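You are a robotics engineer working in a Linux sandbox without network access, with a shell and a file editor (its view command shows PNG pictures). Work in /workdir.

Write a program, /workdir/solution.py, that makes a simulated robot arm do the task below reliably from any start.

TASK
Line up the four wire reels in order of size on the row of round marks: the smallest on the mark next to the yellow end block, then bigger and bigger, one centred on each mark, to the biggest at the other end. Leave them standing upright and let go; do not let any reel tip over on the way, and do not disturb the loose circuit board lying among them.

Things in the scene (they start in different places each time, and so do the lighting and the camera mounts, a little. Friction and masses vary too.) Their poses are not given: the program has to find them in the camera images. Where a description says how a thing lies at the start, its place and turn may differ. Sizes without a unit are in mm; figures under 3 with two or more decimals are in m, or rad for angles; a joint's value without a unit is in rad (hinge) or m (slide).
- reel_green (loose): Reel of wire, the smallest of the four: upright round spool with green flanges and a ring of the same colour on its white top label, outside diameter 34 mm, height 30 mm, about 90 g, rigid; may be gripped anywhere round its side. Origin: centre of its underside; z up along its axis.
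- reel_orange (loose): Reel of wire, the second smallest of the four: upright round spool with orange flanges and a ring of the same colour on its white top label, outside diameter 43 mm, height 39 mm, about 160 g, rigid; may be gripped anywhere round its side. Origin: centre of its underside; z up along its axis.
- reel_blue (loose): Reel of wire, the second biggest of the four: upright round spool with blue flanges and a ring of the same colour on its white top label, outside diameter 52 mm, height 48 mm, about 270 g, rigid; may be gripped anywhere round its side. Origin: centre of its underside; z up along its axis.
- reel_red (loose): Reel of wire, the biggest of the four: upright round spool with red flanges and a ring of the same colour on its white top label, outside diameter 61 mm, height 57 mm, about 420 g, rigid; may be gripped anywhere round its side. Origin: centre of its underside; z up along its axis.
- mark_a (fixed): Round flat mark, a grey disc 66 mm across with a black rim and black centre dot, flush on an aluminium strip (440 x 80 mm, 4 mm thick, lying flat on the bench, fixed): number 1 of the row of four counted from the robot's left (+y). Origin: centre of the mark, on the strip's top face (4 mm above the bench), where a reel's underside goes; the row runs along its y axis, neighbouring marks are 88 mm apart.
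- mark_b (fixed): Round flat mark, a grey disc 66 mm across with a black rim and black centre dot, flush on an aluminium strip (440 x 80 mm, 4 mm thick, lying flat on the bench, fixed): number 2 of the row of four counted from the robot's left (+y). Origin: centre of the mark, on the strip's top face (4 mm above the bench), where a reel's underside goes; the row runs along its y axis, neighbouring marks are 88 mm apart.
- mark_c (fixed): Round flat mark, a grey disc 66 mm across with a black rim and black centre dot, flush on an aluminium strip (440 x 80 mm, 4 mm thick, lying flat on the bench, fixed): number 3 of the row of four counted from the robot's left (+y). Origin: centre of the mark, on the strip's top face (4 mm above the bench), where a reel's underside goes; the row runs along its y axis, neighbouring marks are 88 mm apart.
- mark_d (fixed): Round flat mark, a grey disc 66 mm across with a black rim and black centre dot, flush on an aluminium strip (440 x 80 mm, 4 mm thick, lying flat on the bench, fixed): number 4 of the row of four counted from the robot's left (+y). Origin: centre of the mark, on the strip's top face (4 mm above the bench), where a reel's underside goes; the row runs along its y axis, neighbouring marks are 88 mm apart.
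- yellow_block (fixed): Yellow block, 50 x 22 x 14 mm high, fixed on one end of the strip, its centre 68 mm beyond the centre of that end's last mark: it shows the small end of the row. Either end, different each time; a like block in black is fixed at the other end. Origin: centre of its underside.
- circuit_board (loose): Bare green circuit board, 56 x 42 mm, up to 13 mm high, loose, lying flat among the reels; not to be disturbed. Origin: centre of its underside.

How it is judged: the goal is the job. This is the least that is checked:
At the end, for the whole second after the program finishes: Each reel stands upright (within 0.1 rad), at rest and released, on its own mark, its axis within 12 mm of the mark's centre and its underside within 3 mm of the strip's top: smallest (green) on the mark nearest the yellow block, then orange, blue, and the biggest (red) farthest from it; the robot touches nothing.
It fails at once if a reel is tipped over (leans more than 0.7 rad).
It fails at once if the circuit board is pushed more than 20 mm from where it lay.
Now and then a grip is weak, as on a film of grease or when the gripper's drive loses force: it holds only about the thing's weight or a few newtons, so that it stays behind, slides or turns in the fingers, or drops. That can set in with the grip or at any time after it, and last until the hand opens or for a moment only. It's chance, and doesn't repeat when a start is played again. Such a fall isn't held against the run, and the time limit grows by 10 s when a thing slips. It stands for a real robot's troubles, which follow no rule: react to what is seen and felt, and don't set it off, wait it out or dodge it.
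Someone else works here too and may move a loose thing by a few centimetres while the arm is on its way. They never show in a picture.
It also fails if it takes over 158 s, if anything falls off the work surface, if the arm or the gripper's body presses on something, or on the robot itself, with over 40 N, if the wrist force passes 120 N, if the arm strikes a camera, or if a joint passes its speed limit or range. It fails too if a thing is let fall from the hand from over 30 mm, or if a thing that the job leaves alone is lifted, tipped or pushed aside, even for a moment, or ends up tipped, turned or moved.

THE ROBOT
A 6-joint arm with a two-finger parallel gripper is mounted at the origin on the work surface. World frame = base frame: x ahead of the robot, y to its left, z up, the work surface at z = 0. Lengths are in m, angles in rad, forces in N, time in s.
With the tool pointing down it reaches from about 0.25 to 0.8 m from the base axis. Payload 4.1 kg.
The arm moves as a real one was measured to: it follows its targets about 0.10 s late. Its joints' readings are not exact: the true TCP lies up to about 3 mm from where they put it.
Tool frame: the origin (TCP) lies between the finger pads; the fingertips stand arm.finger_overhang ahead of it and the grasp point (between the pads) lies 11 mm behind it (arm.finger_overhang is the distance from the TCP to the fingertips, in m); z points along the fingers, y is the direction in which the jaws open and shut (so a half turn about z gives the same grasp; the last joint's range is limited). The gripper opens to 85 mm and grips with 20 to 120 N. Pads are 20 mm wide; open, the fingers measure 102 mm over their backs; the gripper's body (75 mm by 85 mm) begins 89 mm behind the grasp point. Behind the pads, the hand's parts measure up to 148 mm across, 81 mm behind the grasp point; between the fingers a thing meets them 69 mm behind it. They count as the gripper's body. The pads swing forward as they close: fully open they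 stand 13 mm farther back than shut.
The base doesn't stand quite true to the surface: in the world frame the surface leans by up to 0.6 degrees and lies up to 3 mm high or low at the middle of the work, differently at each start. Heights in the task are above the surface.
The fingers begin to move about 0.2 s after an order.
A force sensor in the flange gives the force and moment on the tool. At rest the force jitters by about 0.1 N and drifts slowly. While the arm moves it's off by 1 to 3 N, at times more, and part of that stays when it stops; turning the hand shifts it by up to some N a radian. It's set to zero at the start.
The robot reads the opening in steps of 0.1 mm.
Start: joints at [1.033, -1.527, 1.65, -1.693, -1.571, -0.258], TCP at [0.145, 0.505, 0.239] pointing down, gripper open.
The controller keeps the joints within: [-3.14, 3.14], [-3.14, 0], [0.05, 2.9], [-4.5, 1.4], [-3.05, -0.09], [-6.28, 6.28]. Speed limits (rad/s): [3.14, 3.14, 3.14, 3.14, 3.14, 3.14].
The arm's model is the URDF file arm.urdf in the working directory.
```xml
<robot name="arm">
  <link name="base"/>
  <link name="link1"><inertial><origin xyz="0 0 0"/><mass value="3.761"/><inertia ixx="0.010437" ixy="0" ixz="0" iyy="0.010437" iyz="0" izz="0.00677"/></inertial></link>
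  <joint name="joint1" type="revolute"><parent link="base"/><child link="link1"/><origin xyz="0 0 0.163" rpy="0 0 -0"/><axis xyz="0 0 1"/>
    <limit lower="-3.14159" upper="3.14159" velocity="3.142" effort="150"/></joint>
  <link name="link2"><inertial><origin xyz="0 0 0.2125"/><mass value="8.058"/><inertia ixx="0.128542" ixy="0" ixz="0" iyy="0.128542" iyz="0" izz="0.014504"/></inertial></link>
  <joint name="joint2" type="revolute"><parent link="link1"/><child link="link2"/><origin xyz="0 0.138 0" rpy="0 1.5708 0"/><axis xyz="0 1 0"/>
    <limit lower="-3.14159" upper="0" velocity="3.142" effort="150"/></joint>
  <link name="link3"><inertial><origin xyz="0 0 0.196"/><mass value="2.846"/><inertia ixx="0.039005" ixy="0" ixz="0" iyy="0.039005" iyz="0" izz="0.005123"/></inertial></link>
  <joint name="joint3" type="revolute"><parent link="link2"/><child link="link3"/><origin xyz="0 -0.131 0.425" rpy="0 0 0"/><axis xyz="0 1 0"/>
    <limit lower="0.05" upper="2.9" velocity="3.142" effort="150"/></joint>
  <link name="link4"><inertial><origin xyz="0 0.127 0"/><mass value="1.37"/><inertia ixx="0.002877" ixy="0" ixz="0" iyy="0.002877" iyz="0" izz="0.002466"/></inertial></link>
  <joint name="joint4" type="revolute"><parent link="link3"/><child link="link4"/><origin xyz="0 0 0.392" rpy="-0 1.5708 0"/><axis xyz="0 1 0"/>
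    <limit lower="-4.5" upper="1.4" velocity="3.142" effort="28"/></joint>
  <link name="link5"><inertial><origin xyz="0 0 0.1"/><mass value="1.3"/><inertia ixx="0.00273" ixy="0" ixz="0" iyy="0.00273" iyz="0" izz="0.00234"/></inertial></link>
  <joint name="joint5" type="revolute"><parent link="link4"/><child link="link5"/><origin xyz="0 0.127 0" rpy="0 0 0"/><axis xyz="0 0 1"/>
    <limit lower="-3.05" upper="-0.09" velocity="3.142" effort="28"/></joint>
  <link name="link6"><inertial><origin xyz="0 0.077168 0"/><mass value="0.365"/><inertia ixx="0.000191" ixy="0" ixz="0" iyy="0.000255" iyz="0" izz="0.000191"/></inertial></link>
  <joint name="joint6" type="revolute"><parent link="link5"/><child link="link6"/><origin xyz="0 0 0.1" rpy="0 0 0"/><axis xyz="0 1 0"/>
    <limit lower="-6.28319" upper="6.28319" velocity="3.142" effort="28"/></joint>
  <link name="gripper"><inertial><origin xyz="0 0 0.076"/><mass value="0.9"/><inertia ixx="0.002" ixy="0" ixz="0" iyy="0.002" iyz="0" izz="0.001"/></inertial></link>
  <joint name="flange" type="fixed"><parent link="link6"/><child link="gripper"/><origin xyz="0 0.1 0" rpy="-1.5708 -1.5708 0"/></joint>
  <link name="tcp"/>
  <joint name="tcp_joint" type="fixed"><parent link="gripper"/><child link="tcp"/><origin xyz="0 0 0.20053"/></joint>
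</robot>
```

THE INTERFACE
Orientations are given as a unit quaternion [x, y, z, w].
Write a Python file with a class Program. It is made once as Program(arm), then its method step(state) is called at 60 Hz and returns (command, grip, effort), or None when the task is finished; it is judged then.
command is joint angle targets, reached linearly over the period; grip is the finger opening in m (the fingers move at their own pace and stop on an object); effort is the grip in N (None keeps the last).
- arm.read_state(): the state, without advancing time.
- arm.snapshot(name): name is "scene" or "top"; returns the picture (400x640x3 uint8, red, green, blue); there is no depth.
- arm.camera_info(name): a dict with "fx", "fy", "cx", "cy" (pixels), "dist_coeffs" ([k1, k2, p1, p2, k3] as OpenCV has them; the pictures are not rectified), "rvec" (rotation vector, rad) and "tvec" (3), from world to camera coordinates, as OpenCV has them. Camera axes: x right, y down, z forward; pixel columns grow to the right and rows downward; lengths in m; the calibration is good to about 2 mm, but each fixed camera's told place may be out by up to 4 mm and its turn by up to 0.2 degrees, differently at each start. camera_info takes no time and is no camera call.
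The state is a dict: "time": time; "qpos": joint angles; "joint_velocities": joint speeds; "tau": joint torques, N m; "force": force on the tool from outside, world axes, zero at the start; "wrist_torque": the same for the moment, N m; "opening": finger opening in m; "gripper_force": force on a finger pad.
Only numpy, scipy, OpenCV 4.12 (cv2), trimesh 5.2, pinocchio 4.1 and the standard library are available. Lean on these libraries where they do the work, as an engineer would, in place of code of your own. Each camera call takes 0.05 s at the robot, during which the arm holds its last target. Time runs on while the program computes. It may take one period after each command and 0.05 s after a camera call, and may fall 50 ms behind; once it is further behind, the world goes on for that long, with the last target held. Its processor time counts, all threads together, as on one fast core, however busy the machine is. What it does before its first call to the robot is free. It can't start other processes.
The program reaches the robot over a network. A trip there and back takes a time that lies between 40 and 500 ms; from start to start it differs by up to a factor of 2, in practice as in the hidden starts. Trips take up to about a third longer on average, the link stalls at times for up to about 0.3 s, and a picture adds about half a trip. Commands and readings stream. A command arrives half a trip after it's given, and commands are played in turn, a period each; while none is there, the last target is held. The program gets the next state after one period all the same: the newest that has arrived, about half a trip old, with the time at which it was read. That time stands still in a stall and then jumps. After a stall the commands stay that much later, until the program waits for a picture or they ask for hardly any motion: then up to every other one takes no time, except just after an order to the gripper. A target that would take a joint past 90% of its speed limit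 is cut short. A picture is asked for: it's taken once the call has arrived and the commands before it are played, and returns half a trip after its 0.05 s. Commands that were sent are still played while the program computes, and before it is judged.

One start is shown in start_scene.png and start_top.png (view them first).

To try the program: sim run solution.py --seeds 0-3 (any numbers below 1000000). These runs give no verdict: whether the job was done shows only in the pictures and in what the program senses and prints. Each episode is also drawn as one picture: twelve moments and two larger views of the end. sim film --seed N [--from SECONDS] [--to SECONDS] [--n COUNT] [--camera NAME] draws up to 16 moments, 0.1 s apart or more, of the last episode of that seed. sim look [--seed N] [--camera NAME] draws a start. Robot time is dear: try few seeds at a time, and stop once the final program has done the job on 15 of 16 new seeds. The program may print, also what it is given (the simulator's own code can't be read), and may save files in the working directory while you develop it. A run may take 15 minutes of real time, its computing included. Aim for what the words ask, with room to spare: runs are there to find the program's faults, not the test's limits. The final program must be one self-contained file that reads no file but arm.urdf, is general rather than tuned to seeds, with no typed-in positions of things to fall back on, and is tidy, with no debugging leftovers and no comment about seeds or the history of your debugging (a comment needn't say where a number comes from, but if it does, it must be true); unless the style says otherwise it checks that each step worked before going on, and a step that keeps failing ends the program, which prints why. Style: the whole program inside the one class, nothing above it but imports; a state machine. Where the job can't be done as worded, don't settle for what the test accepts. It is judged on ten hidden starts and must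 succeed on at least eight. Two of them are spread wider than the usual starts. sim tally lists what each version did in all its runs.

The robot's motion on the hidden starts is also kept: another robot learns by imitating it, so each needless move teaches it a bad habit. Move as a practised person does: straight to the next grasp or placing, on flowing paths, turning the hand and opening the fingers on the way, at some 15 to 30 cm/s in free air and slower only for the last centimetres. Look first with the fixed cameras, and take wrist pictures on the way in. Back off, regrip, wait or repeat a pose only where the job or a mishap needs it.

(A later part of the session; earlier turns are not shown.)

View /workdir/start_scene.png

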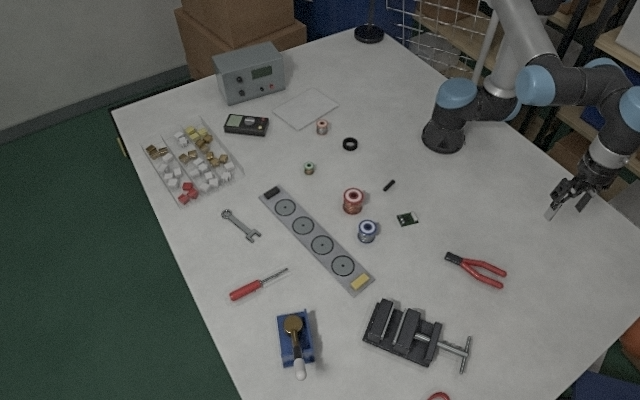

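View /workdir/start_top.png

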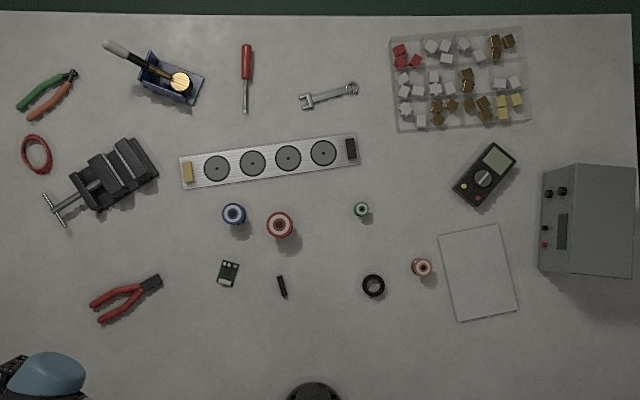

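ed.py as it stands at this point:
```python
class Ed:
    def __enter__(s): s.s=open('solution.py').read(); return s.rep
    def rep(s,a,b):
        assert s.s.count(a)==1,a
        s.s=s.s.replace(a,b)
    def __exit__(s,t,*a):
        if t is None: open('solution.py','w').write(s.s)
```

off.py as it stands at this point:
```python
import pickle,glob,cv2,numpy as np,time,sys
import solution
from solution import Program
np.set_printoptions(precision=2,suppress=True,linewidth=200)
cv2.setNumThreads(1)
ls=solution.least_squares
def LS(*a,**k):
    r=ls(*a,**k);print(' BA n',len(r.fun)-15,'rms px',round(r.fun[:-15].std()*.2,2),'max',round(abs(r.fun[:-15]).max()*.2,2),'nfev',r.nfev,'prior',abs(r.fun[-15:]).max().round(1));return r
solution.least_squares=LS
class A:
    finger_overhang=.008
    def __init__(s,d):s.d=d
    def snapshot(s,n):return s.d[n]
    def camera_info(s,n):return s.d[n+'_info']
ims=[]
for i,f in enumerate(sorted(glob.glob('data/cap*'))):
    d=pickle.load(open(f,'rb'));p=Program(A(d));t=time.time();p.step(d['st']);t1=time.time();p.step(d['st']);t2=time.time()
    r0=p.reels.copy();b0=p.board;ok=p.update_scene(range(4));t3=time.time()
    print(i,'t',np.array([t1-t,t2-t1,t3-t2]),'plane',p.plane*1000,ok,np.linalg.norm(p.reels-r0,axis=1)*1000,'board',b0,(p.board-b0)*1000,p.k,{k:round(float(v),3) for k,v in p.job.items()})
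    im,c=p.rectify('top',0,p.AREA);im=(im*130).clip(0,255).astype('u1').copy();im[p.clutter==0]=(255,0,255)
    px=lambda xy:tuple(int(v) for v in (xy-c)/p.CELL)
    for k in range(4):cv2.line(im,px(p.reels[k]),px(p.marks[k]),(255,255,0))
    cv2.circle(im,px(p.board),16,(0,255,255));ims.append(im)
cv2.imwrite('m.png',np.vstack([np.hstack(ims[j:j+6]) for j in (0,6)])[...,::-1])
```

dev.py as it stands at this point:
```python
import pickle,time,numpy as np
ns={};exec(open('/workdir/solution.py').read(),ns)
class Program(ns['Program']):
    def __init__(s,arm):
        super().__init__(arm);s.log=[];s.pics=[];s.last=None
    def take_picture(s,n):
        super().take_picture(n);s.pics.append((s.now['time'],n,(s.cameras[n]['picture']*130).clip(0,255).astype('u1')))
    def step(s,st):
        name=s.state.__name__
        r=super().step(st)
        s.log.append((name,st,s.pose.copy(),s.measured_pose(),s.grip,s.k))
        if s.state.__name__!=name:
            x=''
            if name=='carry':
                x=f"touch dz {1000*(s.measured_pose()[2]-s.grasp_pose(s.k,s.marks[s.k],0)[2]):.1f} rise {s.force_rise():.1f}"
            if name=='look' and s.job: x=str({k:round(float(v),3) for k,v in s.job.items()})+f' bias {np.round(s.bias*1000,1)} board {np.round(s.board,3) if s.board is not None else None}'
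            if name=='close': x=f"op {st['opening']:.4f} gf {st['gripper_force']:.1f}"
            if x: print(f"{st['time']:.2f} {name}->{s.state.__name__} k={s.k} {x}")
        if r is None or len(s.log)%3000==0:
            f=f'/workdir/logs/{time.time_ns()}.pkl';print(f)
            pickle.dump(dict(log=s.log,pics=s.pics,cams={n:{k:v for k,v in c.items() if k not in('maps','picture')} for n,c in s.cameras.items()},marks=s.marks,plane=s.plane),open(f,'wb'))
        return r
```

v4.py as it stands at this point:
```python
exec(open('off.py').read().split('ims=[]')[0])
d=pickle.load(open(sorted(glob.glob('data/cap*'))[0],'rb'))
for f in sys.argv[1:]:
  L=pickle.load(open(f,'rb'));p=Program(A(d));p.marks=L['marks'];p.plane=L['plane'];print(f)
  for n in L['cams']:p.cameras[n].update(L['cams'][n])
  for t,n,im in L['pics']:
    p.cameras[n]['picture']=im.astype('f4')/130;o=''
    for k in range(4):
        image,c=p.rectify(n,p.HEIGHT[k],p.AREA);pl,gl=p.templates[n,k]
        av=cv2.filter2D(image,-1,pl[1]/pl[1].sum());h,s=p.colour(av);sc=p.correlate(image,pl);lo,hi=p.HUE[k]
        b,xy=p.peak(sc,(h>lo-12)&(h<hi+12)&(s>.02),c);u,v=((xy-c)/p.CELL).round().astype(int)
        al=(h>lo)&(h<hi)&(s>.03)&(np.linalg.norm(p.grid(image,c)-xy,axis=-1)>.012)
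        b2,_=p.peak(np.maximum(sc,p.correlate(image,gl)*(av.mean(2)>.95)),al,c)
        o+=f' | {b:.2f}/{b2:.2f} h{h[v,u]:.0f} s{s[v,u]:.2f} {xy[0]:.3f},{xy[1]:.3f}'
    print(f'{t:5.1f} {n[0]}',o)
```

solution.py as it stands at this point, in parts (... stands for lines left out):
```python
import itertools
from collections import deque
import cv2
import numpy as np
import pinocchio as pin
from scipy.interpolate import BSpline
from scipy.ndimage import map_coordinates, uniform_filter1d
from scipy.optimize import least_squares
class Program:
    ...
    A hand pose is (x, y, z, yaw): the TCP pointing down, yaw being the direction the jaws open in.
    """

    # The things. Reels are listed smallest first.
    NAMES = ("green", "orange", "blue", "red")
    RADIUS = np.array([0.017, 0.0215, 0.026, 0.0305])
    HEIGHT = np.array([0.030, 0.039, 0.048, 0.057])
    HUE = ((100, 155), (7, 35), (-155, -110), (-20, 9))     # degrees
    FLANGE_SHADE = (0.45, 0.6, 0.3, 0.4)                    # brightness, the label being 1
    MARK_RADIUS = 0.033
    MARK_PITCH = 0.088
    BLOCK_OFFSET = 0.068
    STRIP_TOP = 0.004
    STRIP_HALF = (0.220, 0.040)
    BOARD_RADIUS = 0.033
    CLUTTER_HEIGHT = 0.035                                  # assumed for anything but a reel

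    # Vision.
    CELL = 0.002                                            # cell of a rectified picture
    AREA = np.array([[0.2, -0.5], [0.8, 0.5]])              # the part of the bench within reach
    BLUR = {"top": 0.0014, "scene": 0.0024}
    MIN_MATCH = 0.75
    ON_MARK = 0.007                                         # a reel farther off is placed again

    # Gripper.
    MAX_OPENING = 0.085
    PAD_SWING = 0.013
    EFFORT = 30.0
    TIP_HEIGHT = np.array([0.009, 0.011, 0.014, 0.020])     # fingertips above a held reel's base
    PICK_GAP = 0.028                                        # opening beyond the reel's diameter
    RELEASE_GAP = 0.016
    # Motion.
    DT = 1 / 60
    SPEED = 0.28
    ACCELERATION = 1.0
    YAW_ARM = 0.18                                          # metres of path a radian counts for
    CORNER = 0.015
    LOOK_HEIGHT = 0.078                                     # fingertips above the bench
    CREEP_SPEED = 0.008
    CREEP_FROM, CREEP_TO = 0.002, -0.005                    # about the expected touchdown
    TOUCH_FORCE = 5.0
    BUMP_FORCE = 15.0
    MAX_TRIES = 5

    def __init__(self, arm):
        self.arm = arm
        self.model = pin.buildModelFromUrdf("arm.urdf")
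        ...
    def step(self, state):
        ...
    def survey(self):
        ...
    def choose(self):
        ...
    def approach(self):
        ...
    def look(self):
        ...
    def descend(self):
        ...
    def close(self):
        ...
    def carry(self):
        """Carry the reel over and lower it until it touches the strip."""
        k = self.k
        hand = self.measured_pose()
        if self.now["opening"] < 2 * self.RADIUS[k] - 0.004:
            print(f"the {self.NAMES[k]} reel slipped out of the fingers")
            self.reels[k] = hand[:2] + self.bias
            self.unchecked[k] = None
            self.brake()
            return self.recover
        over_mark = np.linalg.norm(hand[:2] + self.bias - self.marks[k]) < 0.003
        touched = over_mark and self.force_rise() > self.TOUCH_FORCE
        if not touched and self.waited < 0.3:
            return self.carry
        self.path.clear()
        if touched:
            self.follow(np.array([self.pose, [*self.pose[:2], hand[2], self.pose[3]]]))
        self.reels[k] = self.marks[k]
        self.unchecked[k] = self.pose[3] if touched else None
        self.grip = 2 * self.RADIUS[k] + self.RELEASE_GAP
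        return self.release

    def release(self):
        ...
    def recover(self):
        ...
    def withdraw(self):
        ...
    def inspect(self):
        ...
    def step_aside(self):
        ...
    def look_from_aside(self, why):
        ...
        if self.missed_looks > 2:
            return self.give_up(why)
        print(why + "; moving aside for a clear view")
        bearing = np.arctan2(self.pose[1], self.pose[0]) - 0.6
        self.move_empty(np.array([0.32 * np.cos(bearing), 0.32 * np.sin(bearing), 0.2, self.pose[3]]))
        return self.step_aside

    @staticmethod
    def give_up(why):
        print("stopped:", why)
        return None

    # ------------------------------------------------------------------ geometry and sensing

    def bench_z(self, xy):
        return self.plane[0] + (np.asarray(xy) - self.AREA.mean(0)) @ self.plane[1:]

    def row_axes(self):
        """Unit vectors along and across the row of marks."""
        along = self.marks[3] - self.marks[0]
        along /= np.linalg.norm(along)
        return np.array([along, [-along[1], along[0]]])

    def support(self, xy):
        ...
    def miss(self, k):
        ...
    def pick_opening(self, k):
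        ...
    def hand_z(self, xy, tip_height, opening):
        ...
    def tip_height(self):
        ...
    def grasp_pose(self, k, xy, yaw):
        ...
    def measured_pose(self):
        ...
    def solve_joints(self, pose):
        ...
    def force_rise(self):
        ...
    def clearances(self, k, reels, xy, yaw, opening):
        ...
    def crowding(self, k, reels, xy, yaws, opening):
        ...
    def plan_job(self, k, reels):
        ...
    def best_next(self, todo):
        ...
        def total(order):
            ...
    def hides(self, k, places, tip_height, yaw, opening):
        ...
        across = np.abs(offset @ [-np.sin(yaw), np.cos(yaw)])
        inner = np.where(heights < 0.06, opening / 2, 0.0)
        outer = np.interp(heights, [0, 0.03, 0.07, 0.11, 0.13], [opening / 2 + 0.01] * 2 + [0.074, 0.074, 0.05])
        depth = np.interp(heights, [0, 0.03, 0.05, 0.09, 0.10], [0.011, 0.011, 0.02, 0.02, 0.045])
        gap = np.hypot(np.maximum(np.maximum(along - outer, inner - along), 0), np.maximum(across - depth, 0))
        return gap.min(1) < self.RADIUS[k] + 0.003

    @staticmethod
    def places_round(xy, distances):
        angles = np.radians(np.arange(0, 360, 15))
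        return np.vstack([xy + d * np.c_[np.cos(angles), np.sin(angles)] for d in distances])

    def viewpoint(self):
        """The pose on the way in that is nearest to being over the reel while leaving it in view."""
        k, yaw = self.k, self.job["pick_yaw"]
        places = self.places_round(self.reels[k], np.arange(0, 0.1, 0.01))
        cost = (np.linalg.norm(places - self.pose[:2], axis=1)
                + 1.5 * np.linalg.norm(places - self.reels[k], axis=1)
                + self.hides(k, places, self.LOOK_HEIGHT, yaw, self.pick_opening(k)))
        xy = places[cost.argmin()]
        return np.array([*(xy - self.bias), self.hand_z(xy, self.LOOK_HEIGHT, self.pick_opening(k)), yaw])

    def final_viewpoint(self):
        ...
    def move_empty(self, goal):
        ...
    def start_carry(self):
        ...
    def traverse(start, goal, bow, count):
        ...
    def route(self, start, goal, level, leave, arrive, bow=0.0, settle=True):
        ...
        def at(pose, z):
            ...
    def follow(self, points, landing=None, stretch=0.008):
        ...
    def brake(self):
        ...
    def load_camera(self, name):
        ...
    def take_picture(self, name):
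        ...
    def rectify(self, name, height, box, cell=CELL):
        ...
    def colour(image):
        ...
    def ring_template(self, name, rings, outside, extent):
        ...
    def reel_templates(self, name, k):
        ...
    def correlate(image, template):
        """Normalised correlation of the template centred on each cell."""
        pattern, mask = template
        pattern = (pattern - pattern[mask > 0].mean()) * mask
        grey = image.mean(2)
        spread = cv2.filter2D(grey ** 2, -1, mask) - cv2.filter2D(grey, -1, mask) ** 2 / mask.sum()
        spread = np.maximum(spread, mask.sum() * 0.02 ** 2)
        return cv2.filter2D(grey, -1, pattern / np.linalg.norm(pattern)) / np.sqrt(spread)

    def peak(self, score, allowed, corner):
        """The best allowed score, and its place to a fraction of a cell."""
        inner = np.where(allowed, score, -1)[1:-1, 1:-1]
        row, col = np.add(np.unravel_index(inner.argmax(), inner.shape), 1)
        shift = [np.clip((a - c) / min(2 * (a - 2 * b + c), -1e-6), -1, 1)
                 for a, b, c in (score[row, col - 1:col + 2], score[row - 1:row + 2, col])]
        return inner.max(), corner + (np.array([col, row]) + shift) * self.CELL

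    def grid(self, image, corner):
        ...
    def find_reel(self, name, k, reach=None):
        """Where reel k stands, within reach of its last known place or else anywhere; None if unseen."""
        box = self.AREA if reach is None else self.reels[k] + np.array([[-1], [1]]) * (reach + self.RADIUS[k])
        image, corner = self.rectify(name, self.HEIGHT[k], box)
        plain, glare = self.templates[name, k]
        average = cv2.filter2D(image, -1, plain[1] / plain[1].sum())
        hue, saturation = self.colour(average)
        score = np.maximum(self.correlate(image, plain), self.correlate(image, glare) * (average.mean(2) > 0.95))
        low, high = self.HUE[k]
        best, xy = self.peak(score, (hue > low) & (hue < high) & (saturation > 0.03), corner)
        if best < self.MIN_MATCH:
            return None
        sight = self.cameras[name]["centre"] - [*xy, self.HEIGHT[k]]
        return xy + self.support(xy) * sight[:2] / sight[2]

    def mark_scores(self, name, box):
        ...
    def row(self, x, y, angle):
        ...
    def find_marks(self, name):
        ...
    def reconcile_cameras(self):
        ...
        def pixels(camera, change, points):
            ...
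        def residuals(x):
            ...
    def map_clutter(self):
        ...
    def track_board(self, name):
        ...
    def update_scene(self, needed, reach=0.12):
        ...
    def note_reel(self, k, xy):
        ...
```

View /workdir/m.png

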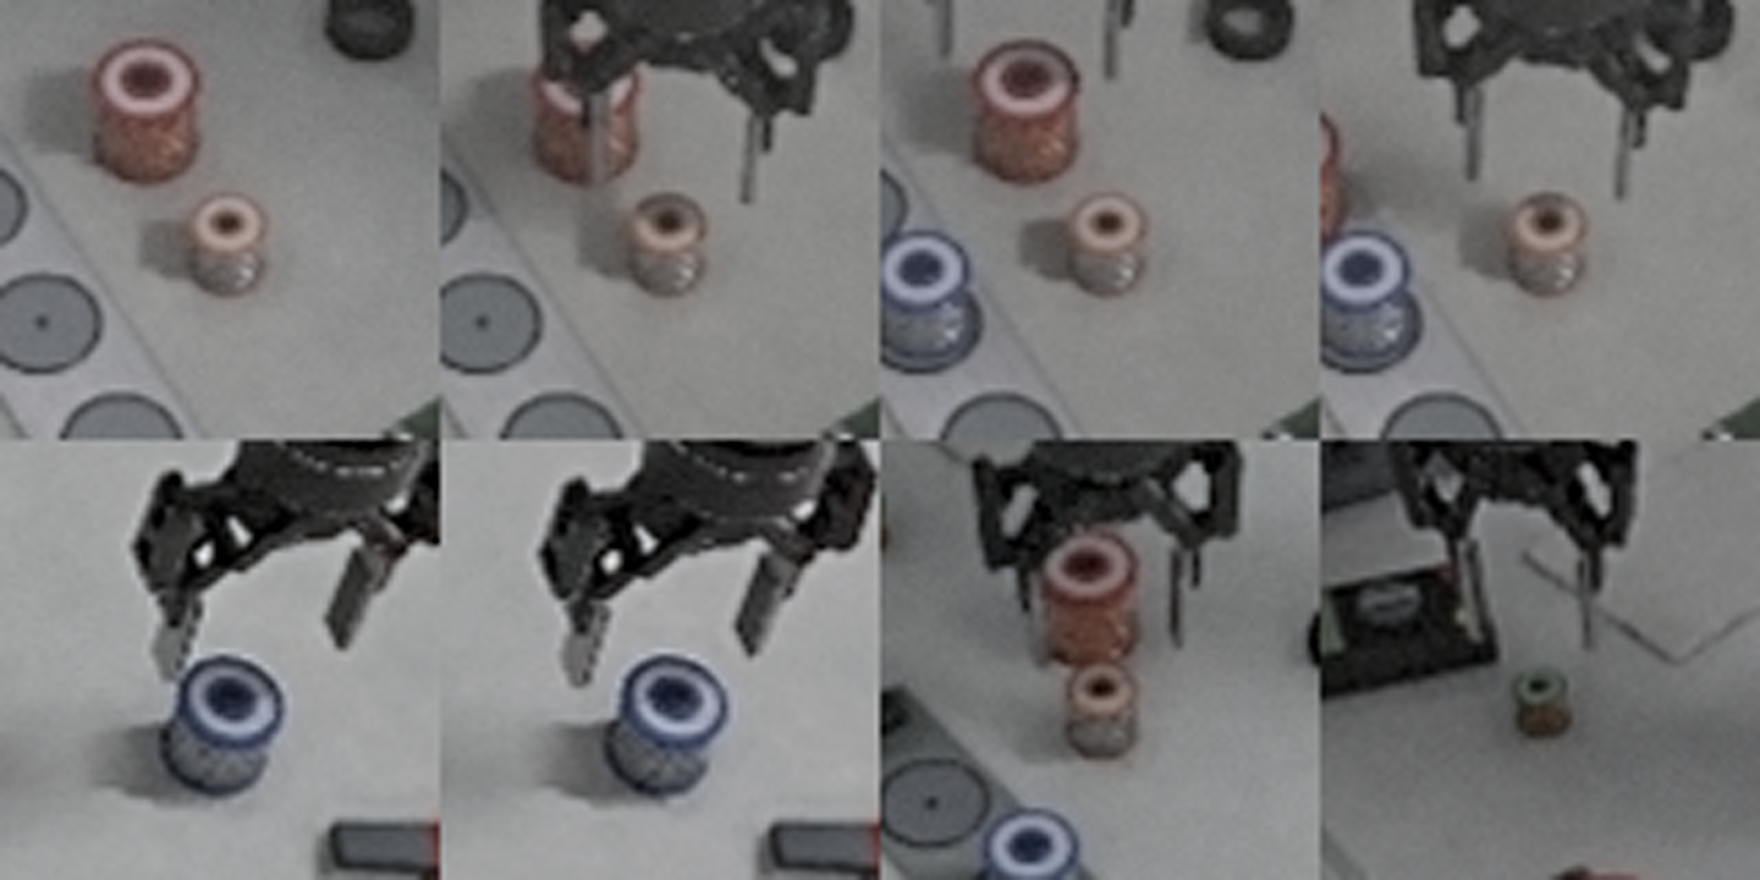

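```bash
cd /workdir; python3 - <<'E'
from ed import Ed
with Ed() as rep:
    rep('''        """Normalised correlation of the template centred on each cell."""
''','''        """Normalised correlation of the template centred on each cell, blind to a shadow's gradient."""
''')
    rep('''        spread = cv2.filter2D(grey ** 2, -1, mask) - cv2.filter2D(grey, -1, mask) ** 2 / mask.sum()
''','''        slope = mask * (np.arange(len(mask)) - len(mask) // 2)
        spread = cv2.filter2D(grey ** 2, -1, mask)
        for light in (mask, slope, slope.T):
            spread -= cv2.filter2D(grey, -1, light / np.linalg.norm(light)) ** 2
''')
    rep("((100, 155), (7, 35), (-155, -110), (-20, 9))     #","((85, 165), (6, 40), (-160, -100), (-25, 10))     #")
    rep("MIN_MATCH = 0.75","MIN_MATCH = 0.72")
    rep("CREEP_SPEED = 0.008","CREEP_SPEED = 0.005")
    rep("= 0.002, -0.005                    #","= 0.0015, -0.004                   #")
    rep("TOUCH_FORCE = 5.0","TOUCH_FORCE = 4.0")
    rep('''        if touched:
            self.follow(np.array([self.pose, [*self.pose[:2], hand[2], self.pose[3]]]))
''','')
E
python3 v4.py logs/*.pkl; OMP_NUM_THREADS=1 python3 off.py | cut -c1-130
```

```text
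logs/1799215432786292287.pkl
  0.0 t  | 0.92/0.35 h139 s0.08 0.393,0.222 | 0.97/0.44 h15 s0.19 0.512,0.082 | 0.96/0.39 h-132 s0.21 0.446,-0.182 | 0.95/0.46 h-3 s0.25 0.504,-0.014
  0.0 s  | 0.97/0.52 h130 s0.06 0.392,0.222 | 0.98/0.66 h14 s0.15 0.512,0.082 | 0.95/0.54 h-132 s0.15 0.446,-0.181 | 0.97/0.46 h-2 s0.19 0.504,-0.013
  2.9 s  | 0.92/0.47 h131 s0.07 0.392,0.222 | 0.98/0.68 h13 s0.15 0.512,0.082 | 0.94/0.52 h-131 s0.14 0.446,-0.181 | 0.95/0.34 h-2 s0.17 0.505,-0.013
  8.6 s  | 0.94/0.49 h132 s0.07 0.626,0.240 | 0.83/0.70 h16 s0.15 0.512,0.082 | 0.95/0.54 h-132 s0.15 0.446,-0.181 | 0.60/0.42 h18 s0.10 0.516,0.087
  8.6 t  | 0.96/0.35 h134 s0.09 0.628,0.242 | 0.45/0.45 h36 s0.18 0.695,-0.315 | 0.96/0.45 h-132 s0.19 0.446,-0.182 | 0.95/0.45 h-0 s0.26 0.504,-0.014
 11.2 s  | 0.94/0.49 h141 s0.07 0.626,0.240 | 0.98/0.64 h13 s0.15 0.512,0.082 | 0.95/0.46 h-130 s0.15 0.446,-0.181 | 0.97/0.41 h-3 s0.19 0.504,-0.013
 12.9 s  | 0.94/0.51 h140 s0.07 0.626,0.240 | 0.98/0.63 h13 s0.15 0.512,0.082 | 0.90/0.49 h-131 s0.15 0.446,-0.181 | 0.96/0.36 h-3 s0.19 0.504,-0.013
 18.6 s  | 0.94/0.51 h139 s0.07 0.626,0.240 | 0.98/0.67 h14 s0.15 0.512,0.082 | 0.95/0.43 h-131 s0.16 0.616,0.061 | 0.90/0.35 h-2 s0.19 0.505,-0.013
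 23.6 s  | 0.94/0.49 h134 s0.07 0.626,0.240 | 0.87/0.69 h16 s0.15 0.512,0.082 | 0.95/0.47 h-128 s0.15 0.616,0.061 | 0.94/0.48 h-1 s0.20 0.612,-0.027
 28.8 s  | 0.94/0.50 h129 s0.07 0.626,0.240 | 0.98/0.68 h15 s0.15 0.622,0.150 | 0.94/0.53 h-126 s0.12 0.616,0.061 | 0.96/0.42 h0 s0.20 0.612,-0.027
logs/1799215443938371125.pkl
  0.0 t  | 0.91/0.46 h123 s0.10 0.511,-0.301 | 0.92/0.44 h16 s0.21 0.473,-0.083 | 0.97/0.38 h-133 s0.19 0.374,0.314 | 0.91/0.67 h1 s0.26 0.437,-0.155
  0.0 s  | 0.89/0.58 h114 s0.07 0.511,-0.301 | 0.94/0.70 h15 s0.22 0.473,-0.083 | 0.96/0.43 h-133 s0.20 0.375,0.314 | 0.94/0.68 h1 s0.26 0.437,-0.155
  3.1 s  | 0.89/0.60 h117 s0.08 0.511,-0.301 | 0.94/0.71 h15 s0.21 0.473,-0.083 | 0.93/0.42 h-134 s0.20 0.375,0.314 | 0.94/0.66 h2 s0.25 0.437,-0.155
  7.0 s  | 0.88/0.60 h118 s0.07 0.511,-0.301 | 0.94/0.70 h13 s0.21 0.473,-0.083 | 0.91/0.46 h-133 s0.20 0.373,0.315 | 0.94/0.66 h0 s0.25 0.437,-0.155
 13.8 s  | 0.88/0.58 h123 s0.07 0.511,-0.301 | 0.92/0.72 h15 s0.20 0.473,-0.083 | 0.95/0.44 h-135 s0.20 0.571,-0.001 | 0.93/0.67 h1 s0.22 0.437,-0.155
 20.3 s  | 0.89/0.59 h115 s0.07 0.511,-0.301 | 0.98/0.71 h15 s0.20 0.564,0.084 | 0.95/0.42 h-133 s0.20 0.571,-0.001 | 0.92/0.67 h1 s0.26 0.437,-0.154
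 26.5 s  | 0.82/0.58 h104 s0.08 0.511,-0.301 | 0.98/0.70 h15 s0.19 0.564,0.084 | 0.94/0.43 h-132 s0.20 0.571,-0.001 | 0.96/0.66 h1 s0.27 0.580,-0.092
 33.6 s  | 0.94/0.58 h126 s0.10 0.556,0.171 | 0.98/0.72 h16 s0.19 0.564,0.084 | 0.95/0.42 h-132 s0.19 0.571,-0.001 | 0.96/0.68 h1 s0.26 0.580,-0.092
 BA n 32 rms px 0.04 max 0.12 nfev 17 prior 1.3
0 t [0.75 0.03 0.08] plane [ 1.53 -0.25  5.18] True [0.53 0.15 0.37 0.16] board [0.48 0.23] [-1.62  2.26] 0 {'pick_yaw': -0.716, '
 BA n 32 rms px 0.04 max 0.11 nfev 12 prior 0.8
1 t [0.73 0.03 0.08] plane [-0.81 -1.03  1.81] True [0.26 0.07 0.25 0.19] board [0.48 0.16] [-0.85  1.91] 2 {'pick_yaw': -0.367, '
 BA n 32 rms px 0.06 max 0.13 nfev 6 prior 1.0
2 t [0.72 0.03 0.08] plane [ 0.52 -1.93 -1.32] True [0.46 0.37 0.4  0.4 ] board [0.45 0.25] [-5.19  0.24] 2 {'pick_yaw': -0.105, '
 BA n 32 rms px 0.05 max 0.12 nfev 11 prior 1.3
3 t [0.94 0.04 0.09] plane [-0.4   5.94 -0.18] True [0.06 0.51 0.16 0.14] board [ 0.43 -0.13] [1.43 2.06] 2 {'pick_yaw': -0.367, '
 BA n 32 rms px 0.05 max 0.09 nfev 10 prior 1.3
4 t [0.74 0.03 0.08] plane [-0.2  -1.74  5.8 ] True [0.1  0.28 0.33 0.29] board [0.48 0.  ] [-0.54  2.13] 3 {'pick_yaw': -0.279, '
 BA n 32 rms px 0.04 max 0.15 nfev 13 prior 1.4
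5 t [0.73 0.03 0.08] plane [-0.32  2.29  6.27] True [0.6  0.06 0.63 0.11] board [ 0.44 -0.23] [1.19 3.15] 3 {'pick_yaw': -0.367, '
 BA n 32 rms px 0.03 max 0.08 nfev 13 prior 0.5
6 t [0.8  0.04 0.09] plane [0.16 2.05 1.45] True [0.45 0.11 0.18 0.05] board [ 0.49 -0.11] [0.32 1.67] 3 {'pick_yaw': -0.541, 'pla
 BA n 32 rms px 0.06 max 0.2 nfev 9 prior 0.5
7 t [1.11 0.05 0.12] plane [ 0.05  1.61 -2.05] True [0.18 0.31 0.26 0.8 ] board [ 0.46 -0.12] [0. 0.] 2 {'pick_yaw': -0.279, 'plac
 BA n 32 rms px 0.04 max 0.1 nfev 11 prior 0.6
8 t [0.75 0.03 0.08] plane [ 0.61 -2.63 -0.07] True [0.15 0.08 0.36 0.09] board [ 0.48 -0.22] [-1.61  1.72] 0 {'pick_yaw': -0.279,
 BA n 32 rms px 0.04 max 0.07 nfev 13 prior 0.8
9 t [0.73 0.03 0.08] plane [-0.36 -2.29 -0.43] True [0.34 0.29 0.07 0.22] board [0.44 0.26] [-2.01  1.01] 3 {'pick_yaw': -0.279, '
 BA n 32 rms px 0.03 max 0.07 nfev 10 prior 0.5
10 t [0.74 0.03 0.08] plane [ 0.11 -1.28  1.61] True [0.23 0.09 0.18 0.28] board [ 0.35 -0.24] [-1.42  1.2 ] 3 {'pick_yaw': -0.279
 BA n 32 rms px 0.04 max 0.09 nfev 10 prior 0.6
11 t [0.97 0.03 0.08] plane [-0.67  0.89 -2.63] True [0.11 0.12 0.11 0.23] board [ 0.42 -0.26] [-1.4   1.31] 2 {'pick_yaw': -0.279
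```

```bash
cd /workdir; python3 - <<'E'
from ed import Ed
with Ed() as rep:
    rep('''        score = np.maximum(self.correlate(image, plain), self.correlate(image, glare) * (average.mean(2) > 0.95))
        low, high = self.HUE[k]
        best, xy = self.peak(score, (hue > low) & (hue < high) & (saturation > 0.03), corner)
        if best < self.MIN_MATCH:
            return None
        sight = self.cameras[name]["centre"] - [*xy, self.HEIGHT[k]]
        return xy + self.support(xy) * sight[:2] / sight[2]
''','''        coloured = (hue > self.HUE[k][0]) & (hue < self.HUE[k][1]) & (saturation > 0.03)
        for template, allowed in ((plain, coloured), (glare, coloured & (average.mean(2) > 0.95))):
            best, xy = self.peak(self.correlate(image, template), allowed, corner)
            if best > self.MIN_MATCH and self.roundness(image, (xy - corner) / self.CELL, template) > self.MIN_ROUND:
                sight = self.cameras[name]["centre"] - [*xy, self.HEIGHT[k]]
                return xy + self.support(xy) * sight[:2] / sight[2]
        return None
''')
    rep('''    def peak(self,''','''    @staticmethod
    def roundness(image, cell, template):
        """How well the template's rings show along spokes from the cell, each spoke in its own light."""
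        pattern, mask = template
        middle = len(mask) // 2
        rings = pattern[middle, middle:][mask[middle, middle:] > 0]
        spokes = cv2.warpPolar(image.mean(2), (len(rings), 16), tuple(cell), len(rings), cv2.INTER_LINEAR)
        return np.quantile(cv2.matchTemplate(spokes, rings[None], cv2.TM_CCOEFF_NORMED), 0.25)

    def peak(self,''')
    rep("MIN_MATCH = 0.72","MIN_MATCH = 0.65\n    MIN_ROUND = 0.65")
s=open('v4.py').read()
s=s[:s.index("        al=(h")]+'''        al=(h>lo)&(h<hi)&(s>.03)&(np.linalg.norm(p.grid(image,c)-xy,axis=-1)>.012)
        b2,x2=p.peak(sc,al,c);b3,x3=p.peak(p.correlate(image,gl),al&(av.mean(2)>.95),c)
        r=lambda x,t:p.roundness(image,(x-c)/p.CELL,t)
        o+=f' | {b:.2f} {r(xy,pl):.2f} / {b2:.2f} {r(x2,pl):5.2f} / {b3:5.2f} {r(x3,gl):5.2f}'
    print(f'{t:5.1f} {n[0]}',o)
'''
open('v4.py','w').write(s)
E
python3 v4.py logs/*.pkl; OMP_NUM_THREADS=1 python3 off.py | cut -c1-100
```

```text
logs/1799215432786292287.pkl
  0.0 t  | 0.92 0.98 / 0.35 -0.43 /  0.22  0.71 | 0.97 0.99 / 0.44  0.46 /  0.41  0.86 | 0.96 0.96 / 0.39  0.57 /  0.28 -0.72 | 0.95 0.97 / 0.29  0.52 /  0.46  0.01
  0.0 s  | 0.97 0.99 / 0.52  0.87 /  0.26  0.28 | 0.98 1.00 / 0.66  0.92 /  0.47  0.82 | 0.95 0.98 / 0.44  0.25 /  0.54  0.90 | 0.97 0.99 / 0.35  0.45 /  0.46  0.06
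  2.9 s  | 0.92 0.97 / 0.47  0.87 /  0.19  0.17 | 0.98 1.00 / 0.68  0.94 / -0.01 -0.68 | 0.94 0.97 / 0.44  0.26 /  0.52  0.56 | 0.95 0.98 / 0.34  0.62 /  0.33 -0.45
  8.6 s  | 0.94 0.97 / 0.49  0.85 /  0.37  0.87 | 0.83 0.94 / 0.70  0.88 /  0.42  0.79 | 0.95 0.98 / 0.43  0.80 /  0.54  0.28 | 0.60 0.72 / 0.42  0.03 /  0.33  0.44
  8.6 t  | 0.96 0.99 / 0.35  0.62 / -1.00  0.01 | 0.45 0.25 / 0.45  0.45 /  0.29  0.77 | 0.96 0.96 / 0.39  0.57 /  0.45  0.73 | 0.95 0.97 / 0.32  0.36 /  0.45  0.01
 11.2 s  | 0.94 0.97 / 0.49  0.84 / -1.00  0.80 | 0.98 1.00 / 0.64  0.85 /  0.37  0.81 | 0.95 0.98 / 0.44  0.36 /  0.46  0.60 | 0.97 0.99 / 0.41  0.51 /  0.14  0.42
 12.9 s  | 0.94 0.97 / 0.51  0.88 / -1.00  0.87 | 0.98 1.00 / 0.63  0.87 /  0.44  0.85 | 0.90 0.98 / 0.44  0.83 /  0.49  0.55 | 0.96 0.98 / 0.36  0.46 /  0.21  0.42
 18.6 s  | 0.94 0.97 / 0.51  0.85 / -1.00  0.39 | 0.98 1.00 / 0.67  0.86 /  0.28  0.32 | 0.95 0.98 / 0.43  0.79 /  0.41  0.24 | 0.90 0.98 / 0.35  0.01 /  0.23  0.40
 23.6 s  | 0.94 0.97 / 0.49  0.83 /  0.30  0.79 | 0.87 0.96 / 0.69  0.89 /  0.41  0.79 | 0.95 0.98 / 0.42  0.82 /  0.47  0.31 | 0.94 0.98 / 0.48  0.59 /  0.31  0.40
 28.8 s  | 0.94 0.97 / 0.50  0.85 /  0.19  0.57 | 0.98 0.99 / 0.68  0.89 /  0.33  0.78 | 0.94 0.98 / 0.50  0.68 /  0.53  0.86 | 0.96 0.98 / 0.42  0.80 /  0.32 -0.67
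logs/1799215443938371125.pkl
  0.0 t  | 0.91 0.99 / 0.46  0.82 / -1.00 -0.41 | 0.92 0.99 / 0.44 -0.43 /  0.09 -0.50 | 0.97 0.98 / 0.38  0.12 /  0.38  0.36 | 0.91 0.97 / 0.36  0.66 /  0.67  0.37
  0.0 s  | 0.89 0.98 / 0.58  0.86 / -1.00  0.11 | 0.94 0.99 / 0.70  0.90 /  0.03 -0.71 | 0.96 0.98 / 0.43  0.42 /  0.19  0.64 | 0.94 0.98 / 0.43  0.68 /  0.68  0.82
  3.1 s  | 0.89 0.98 / 0.60  0.87 /  0.27  0.82 | 0.94 0.99 / 0.71  0.91 /  0.19  0.56 | 0.93 0.97 / 0.42  0.06 /  0.36 -0.14 | 0.94 0.98 / 0.41  0.70 /  0.66  0.81
  7.0 s  | 0.88 0.97 / 0.60  0.87 / -1.00  0.08 | 0.94 0.99 / 0.70  0.88 /  0.27  0.78 | 0.91 0.95 / 0.46  0.18 /  0.38  0.23 | 0.94 0.98 / 0.42  0.70 /  0.66  0.84
 13.8 s  | 0.88 0.97 / 0.58  0.81 /  0.50  0.82 | 0.92 0.99 / 0.72  0.89 / -0.21 -0.58 | 0.95 0.98 / 0.44  0.35 /  0.36  0.45 | 0.93 0.97 / 0.41  0.65 /  0.67  0.82
 20.3 s  | 0.89 0.97 / 0.59  0.84 / -1.00  0.88 | 0.98 0.99 / 0.71  0.88 /  0.27  0.85 | 0.95 0.98 / 0.42  0.32 /  0.23 -0.24 | 0.92 0.97 / 0.41  0.66 /  0.67  0.83
 26.5 s  | 0.82 0.94 / 0.58  0.84 / -1.00  0.51 | 0.98 0.99 / 0.70  0.87 /  0.11  0.10 | 0.94 0.98 / 0.43  0.34 /  0.22 -0.48 | 0.96 0.98 / 0.42  0.77 /  0.66  0.84
 33.6 s  | 0.94 0.99 / 0.58  0.84 /  0.27  0.89 | 0.98 0.99 / 0.72  0.90 /  0.53  0.45 | 0.95 0.98 / 0.42 -0.14 /  0.36  0.70 | 0.96 0.98 / 0.42  0.79 /  0.68  0.83
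 BA n 32 rms px 0.04 max 0.12 nfev 16 prior 1.3
0 t [0.59 0.03 0.06] plane [ 1.53 -0.24  5.17] True [0.54 0.14 0.37 0.15] board [0.48 0.23] [-1.63  
 BA n 32 rms px 0.04 max 0.11 nfev 12 prior 0.8
1 t [0.76 0.05 0.09] plane [-0.81 -1.03  1.81] True [0.26 0.07 0.25 0.19] board [0.48 0.16] [-0.85  
 BA n 32 rms px 0.06 max 0.13 nfev 6 prior 1.0
2 t [0.66 0.03 0.06] plane [ 0.52 -1.93 -1.32] True [0.46 0.37 0.4  0.4 ] board [0.45 0.25] [-5.19  
 BA n 32 rms px 0.05 max 0.12 nfev 11 prior 1.3
3 t [0.59 0.03 0.07] plane [-0.4   5.94 -0.18] True [0.06 0.51 0.16 0.14] board [ 0.43 -0.13] [1.43 
 BA n 32 rms px 0.05 max 0.09 nfev 10 prior 1.3
4 t [0.64 0.03 0.08] plane [-0.2  -1.74  5.8 ] True [0.1  0.28 0.33 0.29] board [0.48 0.  ] [-0.54  
 BA n 32 rms px 0.04 max 0.15 nfev 13 prior 1.4
5 t [0.58 0.03 0.06] plane [-0.32  2.29  6.27] True [0.6  0.06 0.63 0.11] board [ 0.44 -0.23] [1.19 
 BA n 32 rms px 0.03 max 0.08 nfev 13 prior 0.5
6 t [0.57 0.03 0.06] plane [0.16 2.05 1.45] True [0.45 0.11 0.18 0.05] board [ 0.49 -0.11] [0.32 1.6
 BA n 32 rms px 0.06 max 0.2 nfev 9 prior 0.5
7 t [0.57 0.02 0.06] plane [ 0.05  1.61 -2.05] True [0.18 0.31 0.26 0.8 ] board [ 0.46 -0.12] [0. 0.
 BA n 32 rms px 0.04 max 0.1 nfev 11 prior 0.6
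8 t [0.58 0.03 0.07] plane [ 0.61 -2.63 -0.07] True [0.15 0.08 0.36 0.09] board [ 0.48 -0.22] [-1.61
 BA n 32 rms px 0.04 max 0.07 nfev 13 prior 0.8
9 t [0.6  0.03 0.06] plane [-0.36 -2.29 -0.43] True [0.34 0.29 0.07 0.22] board [0.44 0.26] [-2.01  
 BA n 32 rms px 0.03 max 0.07 nfev 10 prior 0.5
10 t [0.59 0.03 0.06] plane [ 0.11 -1.28  1.61] True [0.23 0.09 0.18 0.28] board [ 0.35 -0.24] [-1.4
 BA n 32 rms px 0.04 max 0.09 nfev 10 prior 0.6
11 t [0.57 0.03 0.06] plane [-0.67  0.89 -2.63] True [0.11 0.12 0.11 0.23] board [ 0.42 -0.26] [-1.4
```

```bash
cd /workdir; sed -i "s|o+=f' \| {b:.2f} {r(xy,pl):.2f} /.*|o+=f' \| {b:.2f} {r(xy,pl):.2f} / {b2:.2f} {r(x2,pl):5.2f} {x2} / {b3:5.2f} {r(x3,gl):5.2f} {x3}'|" v4.py; python3 v4.py logs/*.pkl | awk 'NR==3||NR==5||NR==14||NR==20'
```

```text
  0.0 s  | 0.97 0.99 / 0.52  0.87 [ 0.57 -0.44] /  0.26  0.28 [0.37 0.23] | 0.98 1.00 / 0.66  0.92 [ 0.71 -0.3 ] /  0.47  0.82 [0.51 0.12] | 0.95 0.98 / 0.44  0.25 [0.63 0.01] /  0.54  0.90 [0.8  0.42] | 0.97 0.99 / 0.35  0.45 [ 0.49 -0.31] /  0.46  0.06 [0.28 0.5 ]
  8.6 s  | 0.94 0.97 / 0.49  0.85 [0.47 0.23] /  0.37  0.87 [0.63 0.22] | 0.83 0.94 / 0.70  0.88 [ 0.71 -0.3 ] /  0.42  0.79 [0.51 0.12] | 0.95 0.98 / 0.43  0.80 [0.8  0.42] /  0.54  0.28 [ 0.22 -0.27] | 0.60 0.72 / 0.42  0.03 [ 0.5  -0.01] /  0.33  0.44 [0.28 0.5 ]
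  0.0 s  | 0.89 0.98 / 0.58  0.86 [0.51 0.19] / -1.00  0.11 [ 0.2 -0.5] | 0.94 0.99 / 0.70  0.90 [ 0.71 -0.29] /  0.03 -0.71 [ 0.43 -0.09] | 0.96 0.98 / 0.43  0.42 [ 0.59 -0.05] /  0.19  0.64 [0.37 0.34] | 0.94 0.98 / 0.43  0.68 [ 0.54 -0.4 ] /  0.68  0.82 [0.26 0.48]
 33.6 s  | 0.94 0.99 / 0.58  0.84 [0.51 0.19] /  0.27  0.89 [0.54 0.17] | 0.98 0.99 / 0.72  0.90 [ 0.71 -0.29] /  0.53  0.45 [0.55 0.06] | 0.95 0.98 / 0.42 -0.14 [0.58 0.03] /  0.36  0.70 [ 0.2  -0.26] | 0.96 0.98 / 0.42  0.79 [ 0.59 -0.13] /  0.68  0.83 [0.26 0.48]
```

```bash
cd /workdir; python3 - <<'E'
from ed import Ed
s=open('solution.py').read()
a=s.index("    @staticmethod\n    def roundness");b=s.index("    def peak(self,")
with Ed() as rep:
    rep(s[a:b],'')
    rep("MIN_MATCH = 0.65\n    MIN_ROUND = 0.65","MIN_MATCH = 0.78\n    MIN_MATCH_UNMOVED = 0.62                                # enough to confirm a known place")
    rep('''        for template, allowed in ((plain, coloured), (glare, coloured & (average.mean(2) > 0.95))):
            best, xy = self.peak(self.correlate(image, template), allowed, corner)
            if best > self.MIN_MATCH and self.roundness(image, (xy - corner) / self.CELL, template) > self.MIN_ROUND:
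                sight = self.cameras[name]["centre"] - [*xy, self.HEIGHT[k]]
                return xy + self.support(xy) * sight[:2] / sight[2]
        return None
''','''        score = np.maximum(self.correlate(image, plain), self.correlate(image, glare) * (average.mean(2) > 0.95))
        best, xy = self.peak(score, coloured, corner)
        sight = self.cameras[name]["centre"] - [*xy, self.HEIGHT[k]]
        xy = xy + self.support(xy) * sight[:2] / sight[2]
        unmoved = reach is not None and np.linalg.norm(xy - self.reels[k]) < 0.005
        return xy if best > (self.MIN_MATCH_UNMOVED if unmoved else self.MIN_MATCH) else None
''')
E
OMP_NUM_THREADS=1 python3 off.py | grep BA; time sim run dev.py --seeds 2-7 | sed "s/'blocked': 0.0, //"
```

```text
 BA n 32 rms px 0.04 max 0.12 nfev 17 prior 1.3
 BA n 32 rms px 0.04 max 0.11 nfev 12 prior 0.8
 BA n 32 rms px 0.06 max 0.13 nfev 6 prior 1.0
 BA n 32 rms px 0.05 max 0.12 nfev 11 prior 1.3
 BA n 32 rms px 0.05 max 0.09 nfev 10 prior 1.3
 BA n 32 rms px 0.04 max 0.15 nfev 13 prior 1.4
 BA n 32 rms px 0.03 max 0.08 nfev 13 prior 0.5
 BA n 32 rms px 0.06 max 0.2 nfev 9 prior 0.5
 BA n 32 rms px 0.04 max 0.1 nfev 11 prior 0.6
 BA n 32 rms px 0.04 max 0.07 nfev 13 prior 0.8
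 BA n 32 rms px 0.03 max 0.07 nfev 10 prior 0.5
 BA n 32 rms px 0.04 max 0.09 nfev 10 prior 0.6
seed 2: ran (32.52 s, 0.52 s of it while the program computed)
  peaks (forces smoothed over 0.04 s; joint_speed as a share of its limit): {'wrist_N': 28.19, 'joint_speed': 0.23}; upsets: ['reel_green was moved 19 mm at 7.5 s']
  printed:
    2.86 look->descend k=3 {'pick_yaw': -0.367, 'place_yaw': -0.367, 'bow': 0.06, 'lift': 0.046, 'cost': 0.652} bias [0. 0.] board [ 0.444 -0.228]
    4.78 close->carry k=3 op 0.0595 gf 32.1
    8.09 carry->release k=3 touch dz -0.2 rise 4.5
    the green reel is 19 mm from where it was expected
    10.12 look->descend k=0 {'pick_yaw': -0.628, 'place_yaw': -0.628, 'bow': 0.03, 'lift': 0.03, 'cost': 0.444} bias [-0.5  0.2] board [ 0.444 -0.228]
    12.22 close->carry k=0 op 0.0326 gf 18.9
    14.89 carry->release k=0 touch dz 0.6 rise 4.4
    17.27 look->descend k=1 {'pick_yaw': -0.105, 'place_yaw': -0.105, 'bow': 0.0, 'lift': 0.05, 'cost': 0.494} bias [-0.5  0.2] board [ 0.444 -0.228]
    19.27 close->carry k=1 op 0.0413 gf 29.5
    21.93 carry->release k=1 touch dz -0.2 rise 4.2
    24.29 look->descend k=2 {'pick_yaw': -0.105, 'place_yaw': -0.105, 'bow': 0.0, 'lift': 0.043, 'cost': 0.243} bias [-0.5  0.2] board [ 0.444 -0.228]
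    26.19 close->carry k=2 op 0.0507 gf 26.7
    28.57 carry->release k=2 touch dz -0.0 rise 4.6
    done; seen off centre by green 1.5 mm, orange 0.9 mm, blue 2.3 mm, red 2.7 mm
    /workdir/logs/1799215670866411579.pkl
seed 3: ran (30.5 s, 0.74 s of it while the program computed)
  peaks (forces smoothed over 0.04 s; joint_speed as a share of its limit): {'wrist_N': 28.46, 'joint_speed': 0.31}; upsets: ['reel_green was moved 25 mm at 3.3 s']
  printed:
    the green reel is 25 mm from where it was expected
    3.23 look->descend k=2 {'pick_yaw': -0.367, 'place_yaw': -0.367, 'bow': 0.06, 'lift': 0.059, 'cost': 0.568} bias [0. 0.] board [ 0.43  -0.129]
    5.08 close->carry k=2 op 0.0507 gf 26.4
    8.04 carry->release k=2 touch dz 0.6 rise 6.9
    10.41 look->descend k=3 {'pick_yaw': -0.977, 'place_yaw': -0.628, 'bow': -0.03, 'lift': 0.046, 'cost': 0.354} bias [-0.3  0.1] board [ 0.43  -0.129]
    12.18 close->carry k=3 op 0.0597 gf 26.9
    14.62 carry->release k=3 touch dz 0.5 rise 5.0
    16.92 look->descend k=1 {'pick_yaw': -0.541, 'place_yaw': -0.541, 'bow': 0.0, 'lift': 0.077, 'cost': 0.624} bias [-0.3  0.1] board [ 0.43  -0.129]
    18.77 close->carry k=1 op 0.0416 gf 22.7
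    21.65 carry->release k=1 touch dz 1.9 rise 18.2
    23.47 look->descend k=0 {'pick_yaw': -0.541, 'place_yaw': -0.541, 'bow': 0.0, 'lift': 0.03, 'cost': 0.145} bias [ 0.1 -0.1] board [ 0.442 -0.134]
    25.23 close->carry k=0 op 0.0326 gf 18.8
    26.85 carry->release k=0 touch dz 0.9 rise 4.6
    done; seen off centre by green 0.1 mm, orange 2.2 mm, blue 0.9 mm, red 0.5 mm
    /workdir/logs/1799215667606446144.pkl
seed 4: ran (30.46 s, 0.59 s of it while the program computed)
  peaks (forces smoothed over 0.04 s; joint_speed as a share of its limit): {'wrist_N': 17.88, 'joint_speed': 0.26}
  printed:
    3.97 look->descend k=2 {'pick_yaw': -0.105, 'place_yaw': -0.105, 'bow': 0.0, 'lift': 0.068, 'cost': 0.387} bias [0. 0.] board [0.443 0.247]
    5.90 close->carry k=2 op 0.0505 gf 31.4
    8.43 carry->release k=2 touch dz -0.4 rise 4.3
    10.28 look->descend k=1 {'pick_yaw': -0.105, 'place_yaw': -0.105, 'bow': 0.0, 'lift': 0.037, 'cost': 0.106} bias [-2.1  0.2] board [0.444 0.247]
    11.92 close->carry k=1 op 0.0416 gf 24.7
    13.60 carry->release k=1 touch dz -0.1 rise 4.2
    15.59 look->descend k=0 {'pick_yaw': -0.105, 'place_yaw': -0.105, 'bow': 0.03, 'lift': 0.03, 'cost': 0.161} bias [-3.5  0.4] board [0.445 0.248]
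    17.27 close->carry k=0 op 0.0318 gf 31.9
    18.97 carry->release k=0 touch dz -0.1 rise 4.1
    21.51 look->descend k=3 {'pick_yaw': -0.105, 'place_yaw': -0.105, 'bow': 0.06, 'lift': 0.077, 'cost': 0.797} bias [-3.7  0.4] board [0.445 0.247]
    23.09 close->carry k=3 op 0.0598 gf 28.1
    26.94 carry->release k=3 touch dz -0.3 rise 4.0
    done; seen off centre by green 0.7 mm, orange 2.2 mm, blue 3.6 mm, red 2.1 mm
    /workdir/logs/1799215670424587469.pkl
seed 5: ran (30.59 s, 0.68 s of it while the program computed)
  peaks (forces smoothed over 0.04 s; joint_speed as a share of its limit): {'wrist_N': 24.35, 'joint_speed': 0.29}
  printed:
    3.60 look->descend k=3 {'pick_yaw': -0.279, 'place_yaw': -0.279, 'bow': 0.06, 'lift': 0.05, 'cost': 0.436} bias [0. 0.] board [0.479 0.002]
    5.62 close->carry k=3 op 0.0595 gf 32.3
    8.06 carry->release k=3 touch dz 0.3 rise 4.0
    9.97 look->descend k=0 {'pick_yaw': -0.279, 'place_yaw': -0.279, 'bow': -0.03, 'lift': 0.05, 'cost': 0.525} bias [-0.7  0.2] board [0.481 0.002]
    11.85 close->carry k=0 op 0.0326 gf 19.1
    14.91 carry->release k=0 touch dz -0.6 rise 4.6
    16.88 look->descend k=1 {'pick_yaw': -0.279, 'place_yaw': -0.279, 'bow': 0.0, 'lift': 0.037, 'cost': 0.147} bias [-1.1  0.3] board [0.479 0.002]
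    18.80 close->carry k=1 op 0.0411 gf 30.8
    20.55 carry->release k=1 touch dz 0.6 rise 4.0
    22.82 look->descend k=2 {'pick_yaw': -0.279, 'place_yaw': -0.279, 'bow': 0.0, 'lift': 0.043, 'cost': 0.257} bias [-1.1  0.3] board [0.479 0.002]
    24.72 close->carry k=2 op 0.0507 gf 26.2
    26.92 carry->release k=2 touch dz 0.7 rise 5.0
    done; seen off centre by green 1.4 mm, orange 0.9 mm, blue 1.3 mm, red 1.5 mm
    /workdir/logs/1799215667746882789.pkl
seed 6: ran (31.68 s, 0.72 s of it while the program computed)
  peaks (forces smoothed over 0.04 s; joint_speed as a share of its limit): {'wrist_N': 23.15, 'joint_speed': 0.26}
  printed:
    3.45 look->descend k=0 {'pick_yaw': -0.279, 'place_yaw': -0.279, 'bow': 0.0, 'lift': 0.03, 'cost': 0.209} bias [0. 0.] board [ 0.482 -0.221]
    5.33 close->carry k=0 op 0.0318 gf 31.4
    7.47 carry->release k=0 touch dz -0.8 rise 4.5
    9.48 look->descend k=3 {'pick_yaw': -0.279, 'place_yaw': -0.279, 'bow': 0.0, 'lift': 0.046, 'cost': 0.185} bias [ 0.2 -0.1] board [ 0.482 -0.221]
    11.37 close->carry k=3 op 0.0598 gf 27.4
    13.55 carry->release k=3 touch dz -0.3 rise 4.4
    15.87 look->descend k=1 {'pick_yaw': -1.152, 'place_yaw': -1.152, 'bow': 0.03, 'lift': 0.037, 'cost': 0.401} bias [ 0.5 -0.1] board [ 0.481 -0.22 ]
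    18.02 close->carry k=1 op 0.0416 gf 23.9
    20.68 carry->release k=1 touch dz 0.5 rise 4.3
    23.32 look->descend k=2 {'pick_yaw': -0.541, 'place_yaw': -0.541, 'bow': 0.0, 'lift': 0.043, 'cost': 0.321} bias [ 0.7 -0.5] board [ 0.482 -0.221]
    25.16 close->carry k=2 op 0.0506 gf 31.1
    28.06 carry->release k=2 touch dz -1.5 rise 4.1
    done; seen off centre by green 0.8 mm, orange 0.8 mm, blue 2.3 mm, red 0.6 mm
    /workdir/logs/1799215705103723561.pkl
seed 7: ran (33.37 s, 0.72 s of it while the program computed)
  peaks (forces smoothed over 0.04 s; joint_speed as a share of its limit): {'wrist_N': 45.0, 'joint_speed': 0.24}
  printed:
    3.25 look->descend k=3 {'pick_yaw': -0.541, 'place_yaw': -0.541, 'bow': 0.06, 'lift': 0.05, 'cost': 0.569} bias [0. 0.] board [ 0.488 -0.104]
    5.05 close->carry k=3 op 0.0596 gf 33.6
    8.47 carry->release k=3 touch dz -2.0 rise 4.2
    10.24 look->descend k=0 {'pick_yaw': -0.541, 'place_yaw': -0.541, 'bow': 0.03, 'lift': 0.068, 'cost': 0.63} bias [-1.6  0.9] board [ 0.488 -0.104]
    11.89 close->carry k=0 op 0.0318 gf 31.3
    14.68 carry->release k=0 touch dz 2.8 rise 27.0
    16.58 look->descend k=1 {'pick_yaw': -0.541, 'place_yaw': -0.541, 'bow': 0.0, 'lift': 0.037, 'cost': 0.118} bias [-1.3  0.8] board [ 0.49  -0.105]
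    18.30 close->carry k=1 op 0.0416 gf 24.5
    the orange reel slipped out of the fingers
    19.03 carry->recover k=1 touch dz 28.2 rise 1.0
    20.18 look->descend k=1 {'pick_yaw': -0.541, 'place_yaw': -0.541, 'bow': 0.0, 'lift': 0.037, 'cost': 0.114} bias [-1.3  0.8] board [ 0.49  -0.104]
    21.88 close->carry k=1 op 0.0413 gf 30.4
    23.49 carry->release k=1 touch dz 0.4 rise 4.5
    25.55 look->descend k=2 {'pick_yaw': -0.541, 'place_yaw': -0.541, 'bow': -0.03, 'lift': 0.043, 'cost': 0.312} bias [-1.9  1.1] board [ 0.488 -0.104]
    27.19 close->carry k=2 op 0.0508 gf 27.2
    29.80 carry->release k=2 touch dz -1.0 rise 4.2
    done; seen off centre by green 1.2 mm, orange 1.0 mm, blue 1.4 mm, red 3.7 mm
    /workdir/logs/1799215713088303799.pkl
seed 2 drawn, picture: /workdir/pics/film_20_2.png
seed 3 drawn, picture: /workdir/pics/film_20_3.png
seed 4 drawn, picture: /workdir/pics/film_20_4.png
seed 5 drawn, picture: /workdir/pics/film_20_5.png
seed 6 drawn, picture: /workdir/pics/film_20_6.png
seed 7 drawn, picture: /workdir/pics/film_20_7.png
6 run

real	1m24.958s
user	0m0.026s
sys	0m0.012s
```

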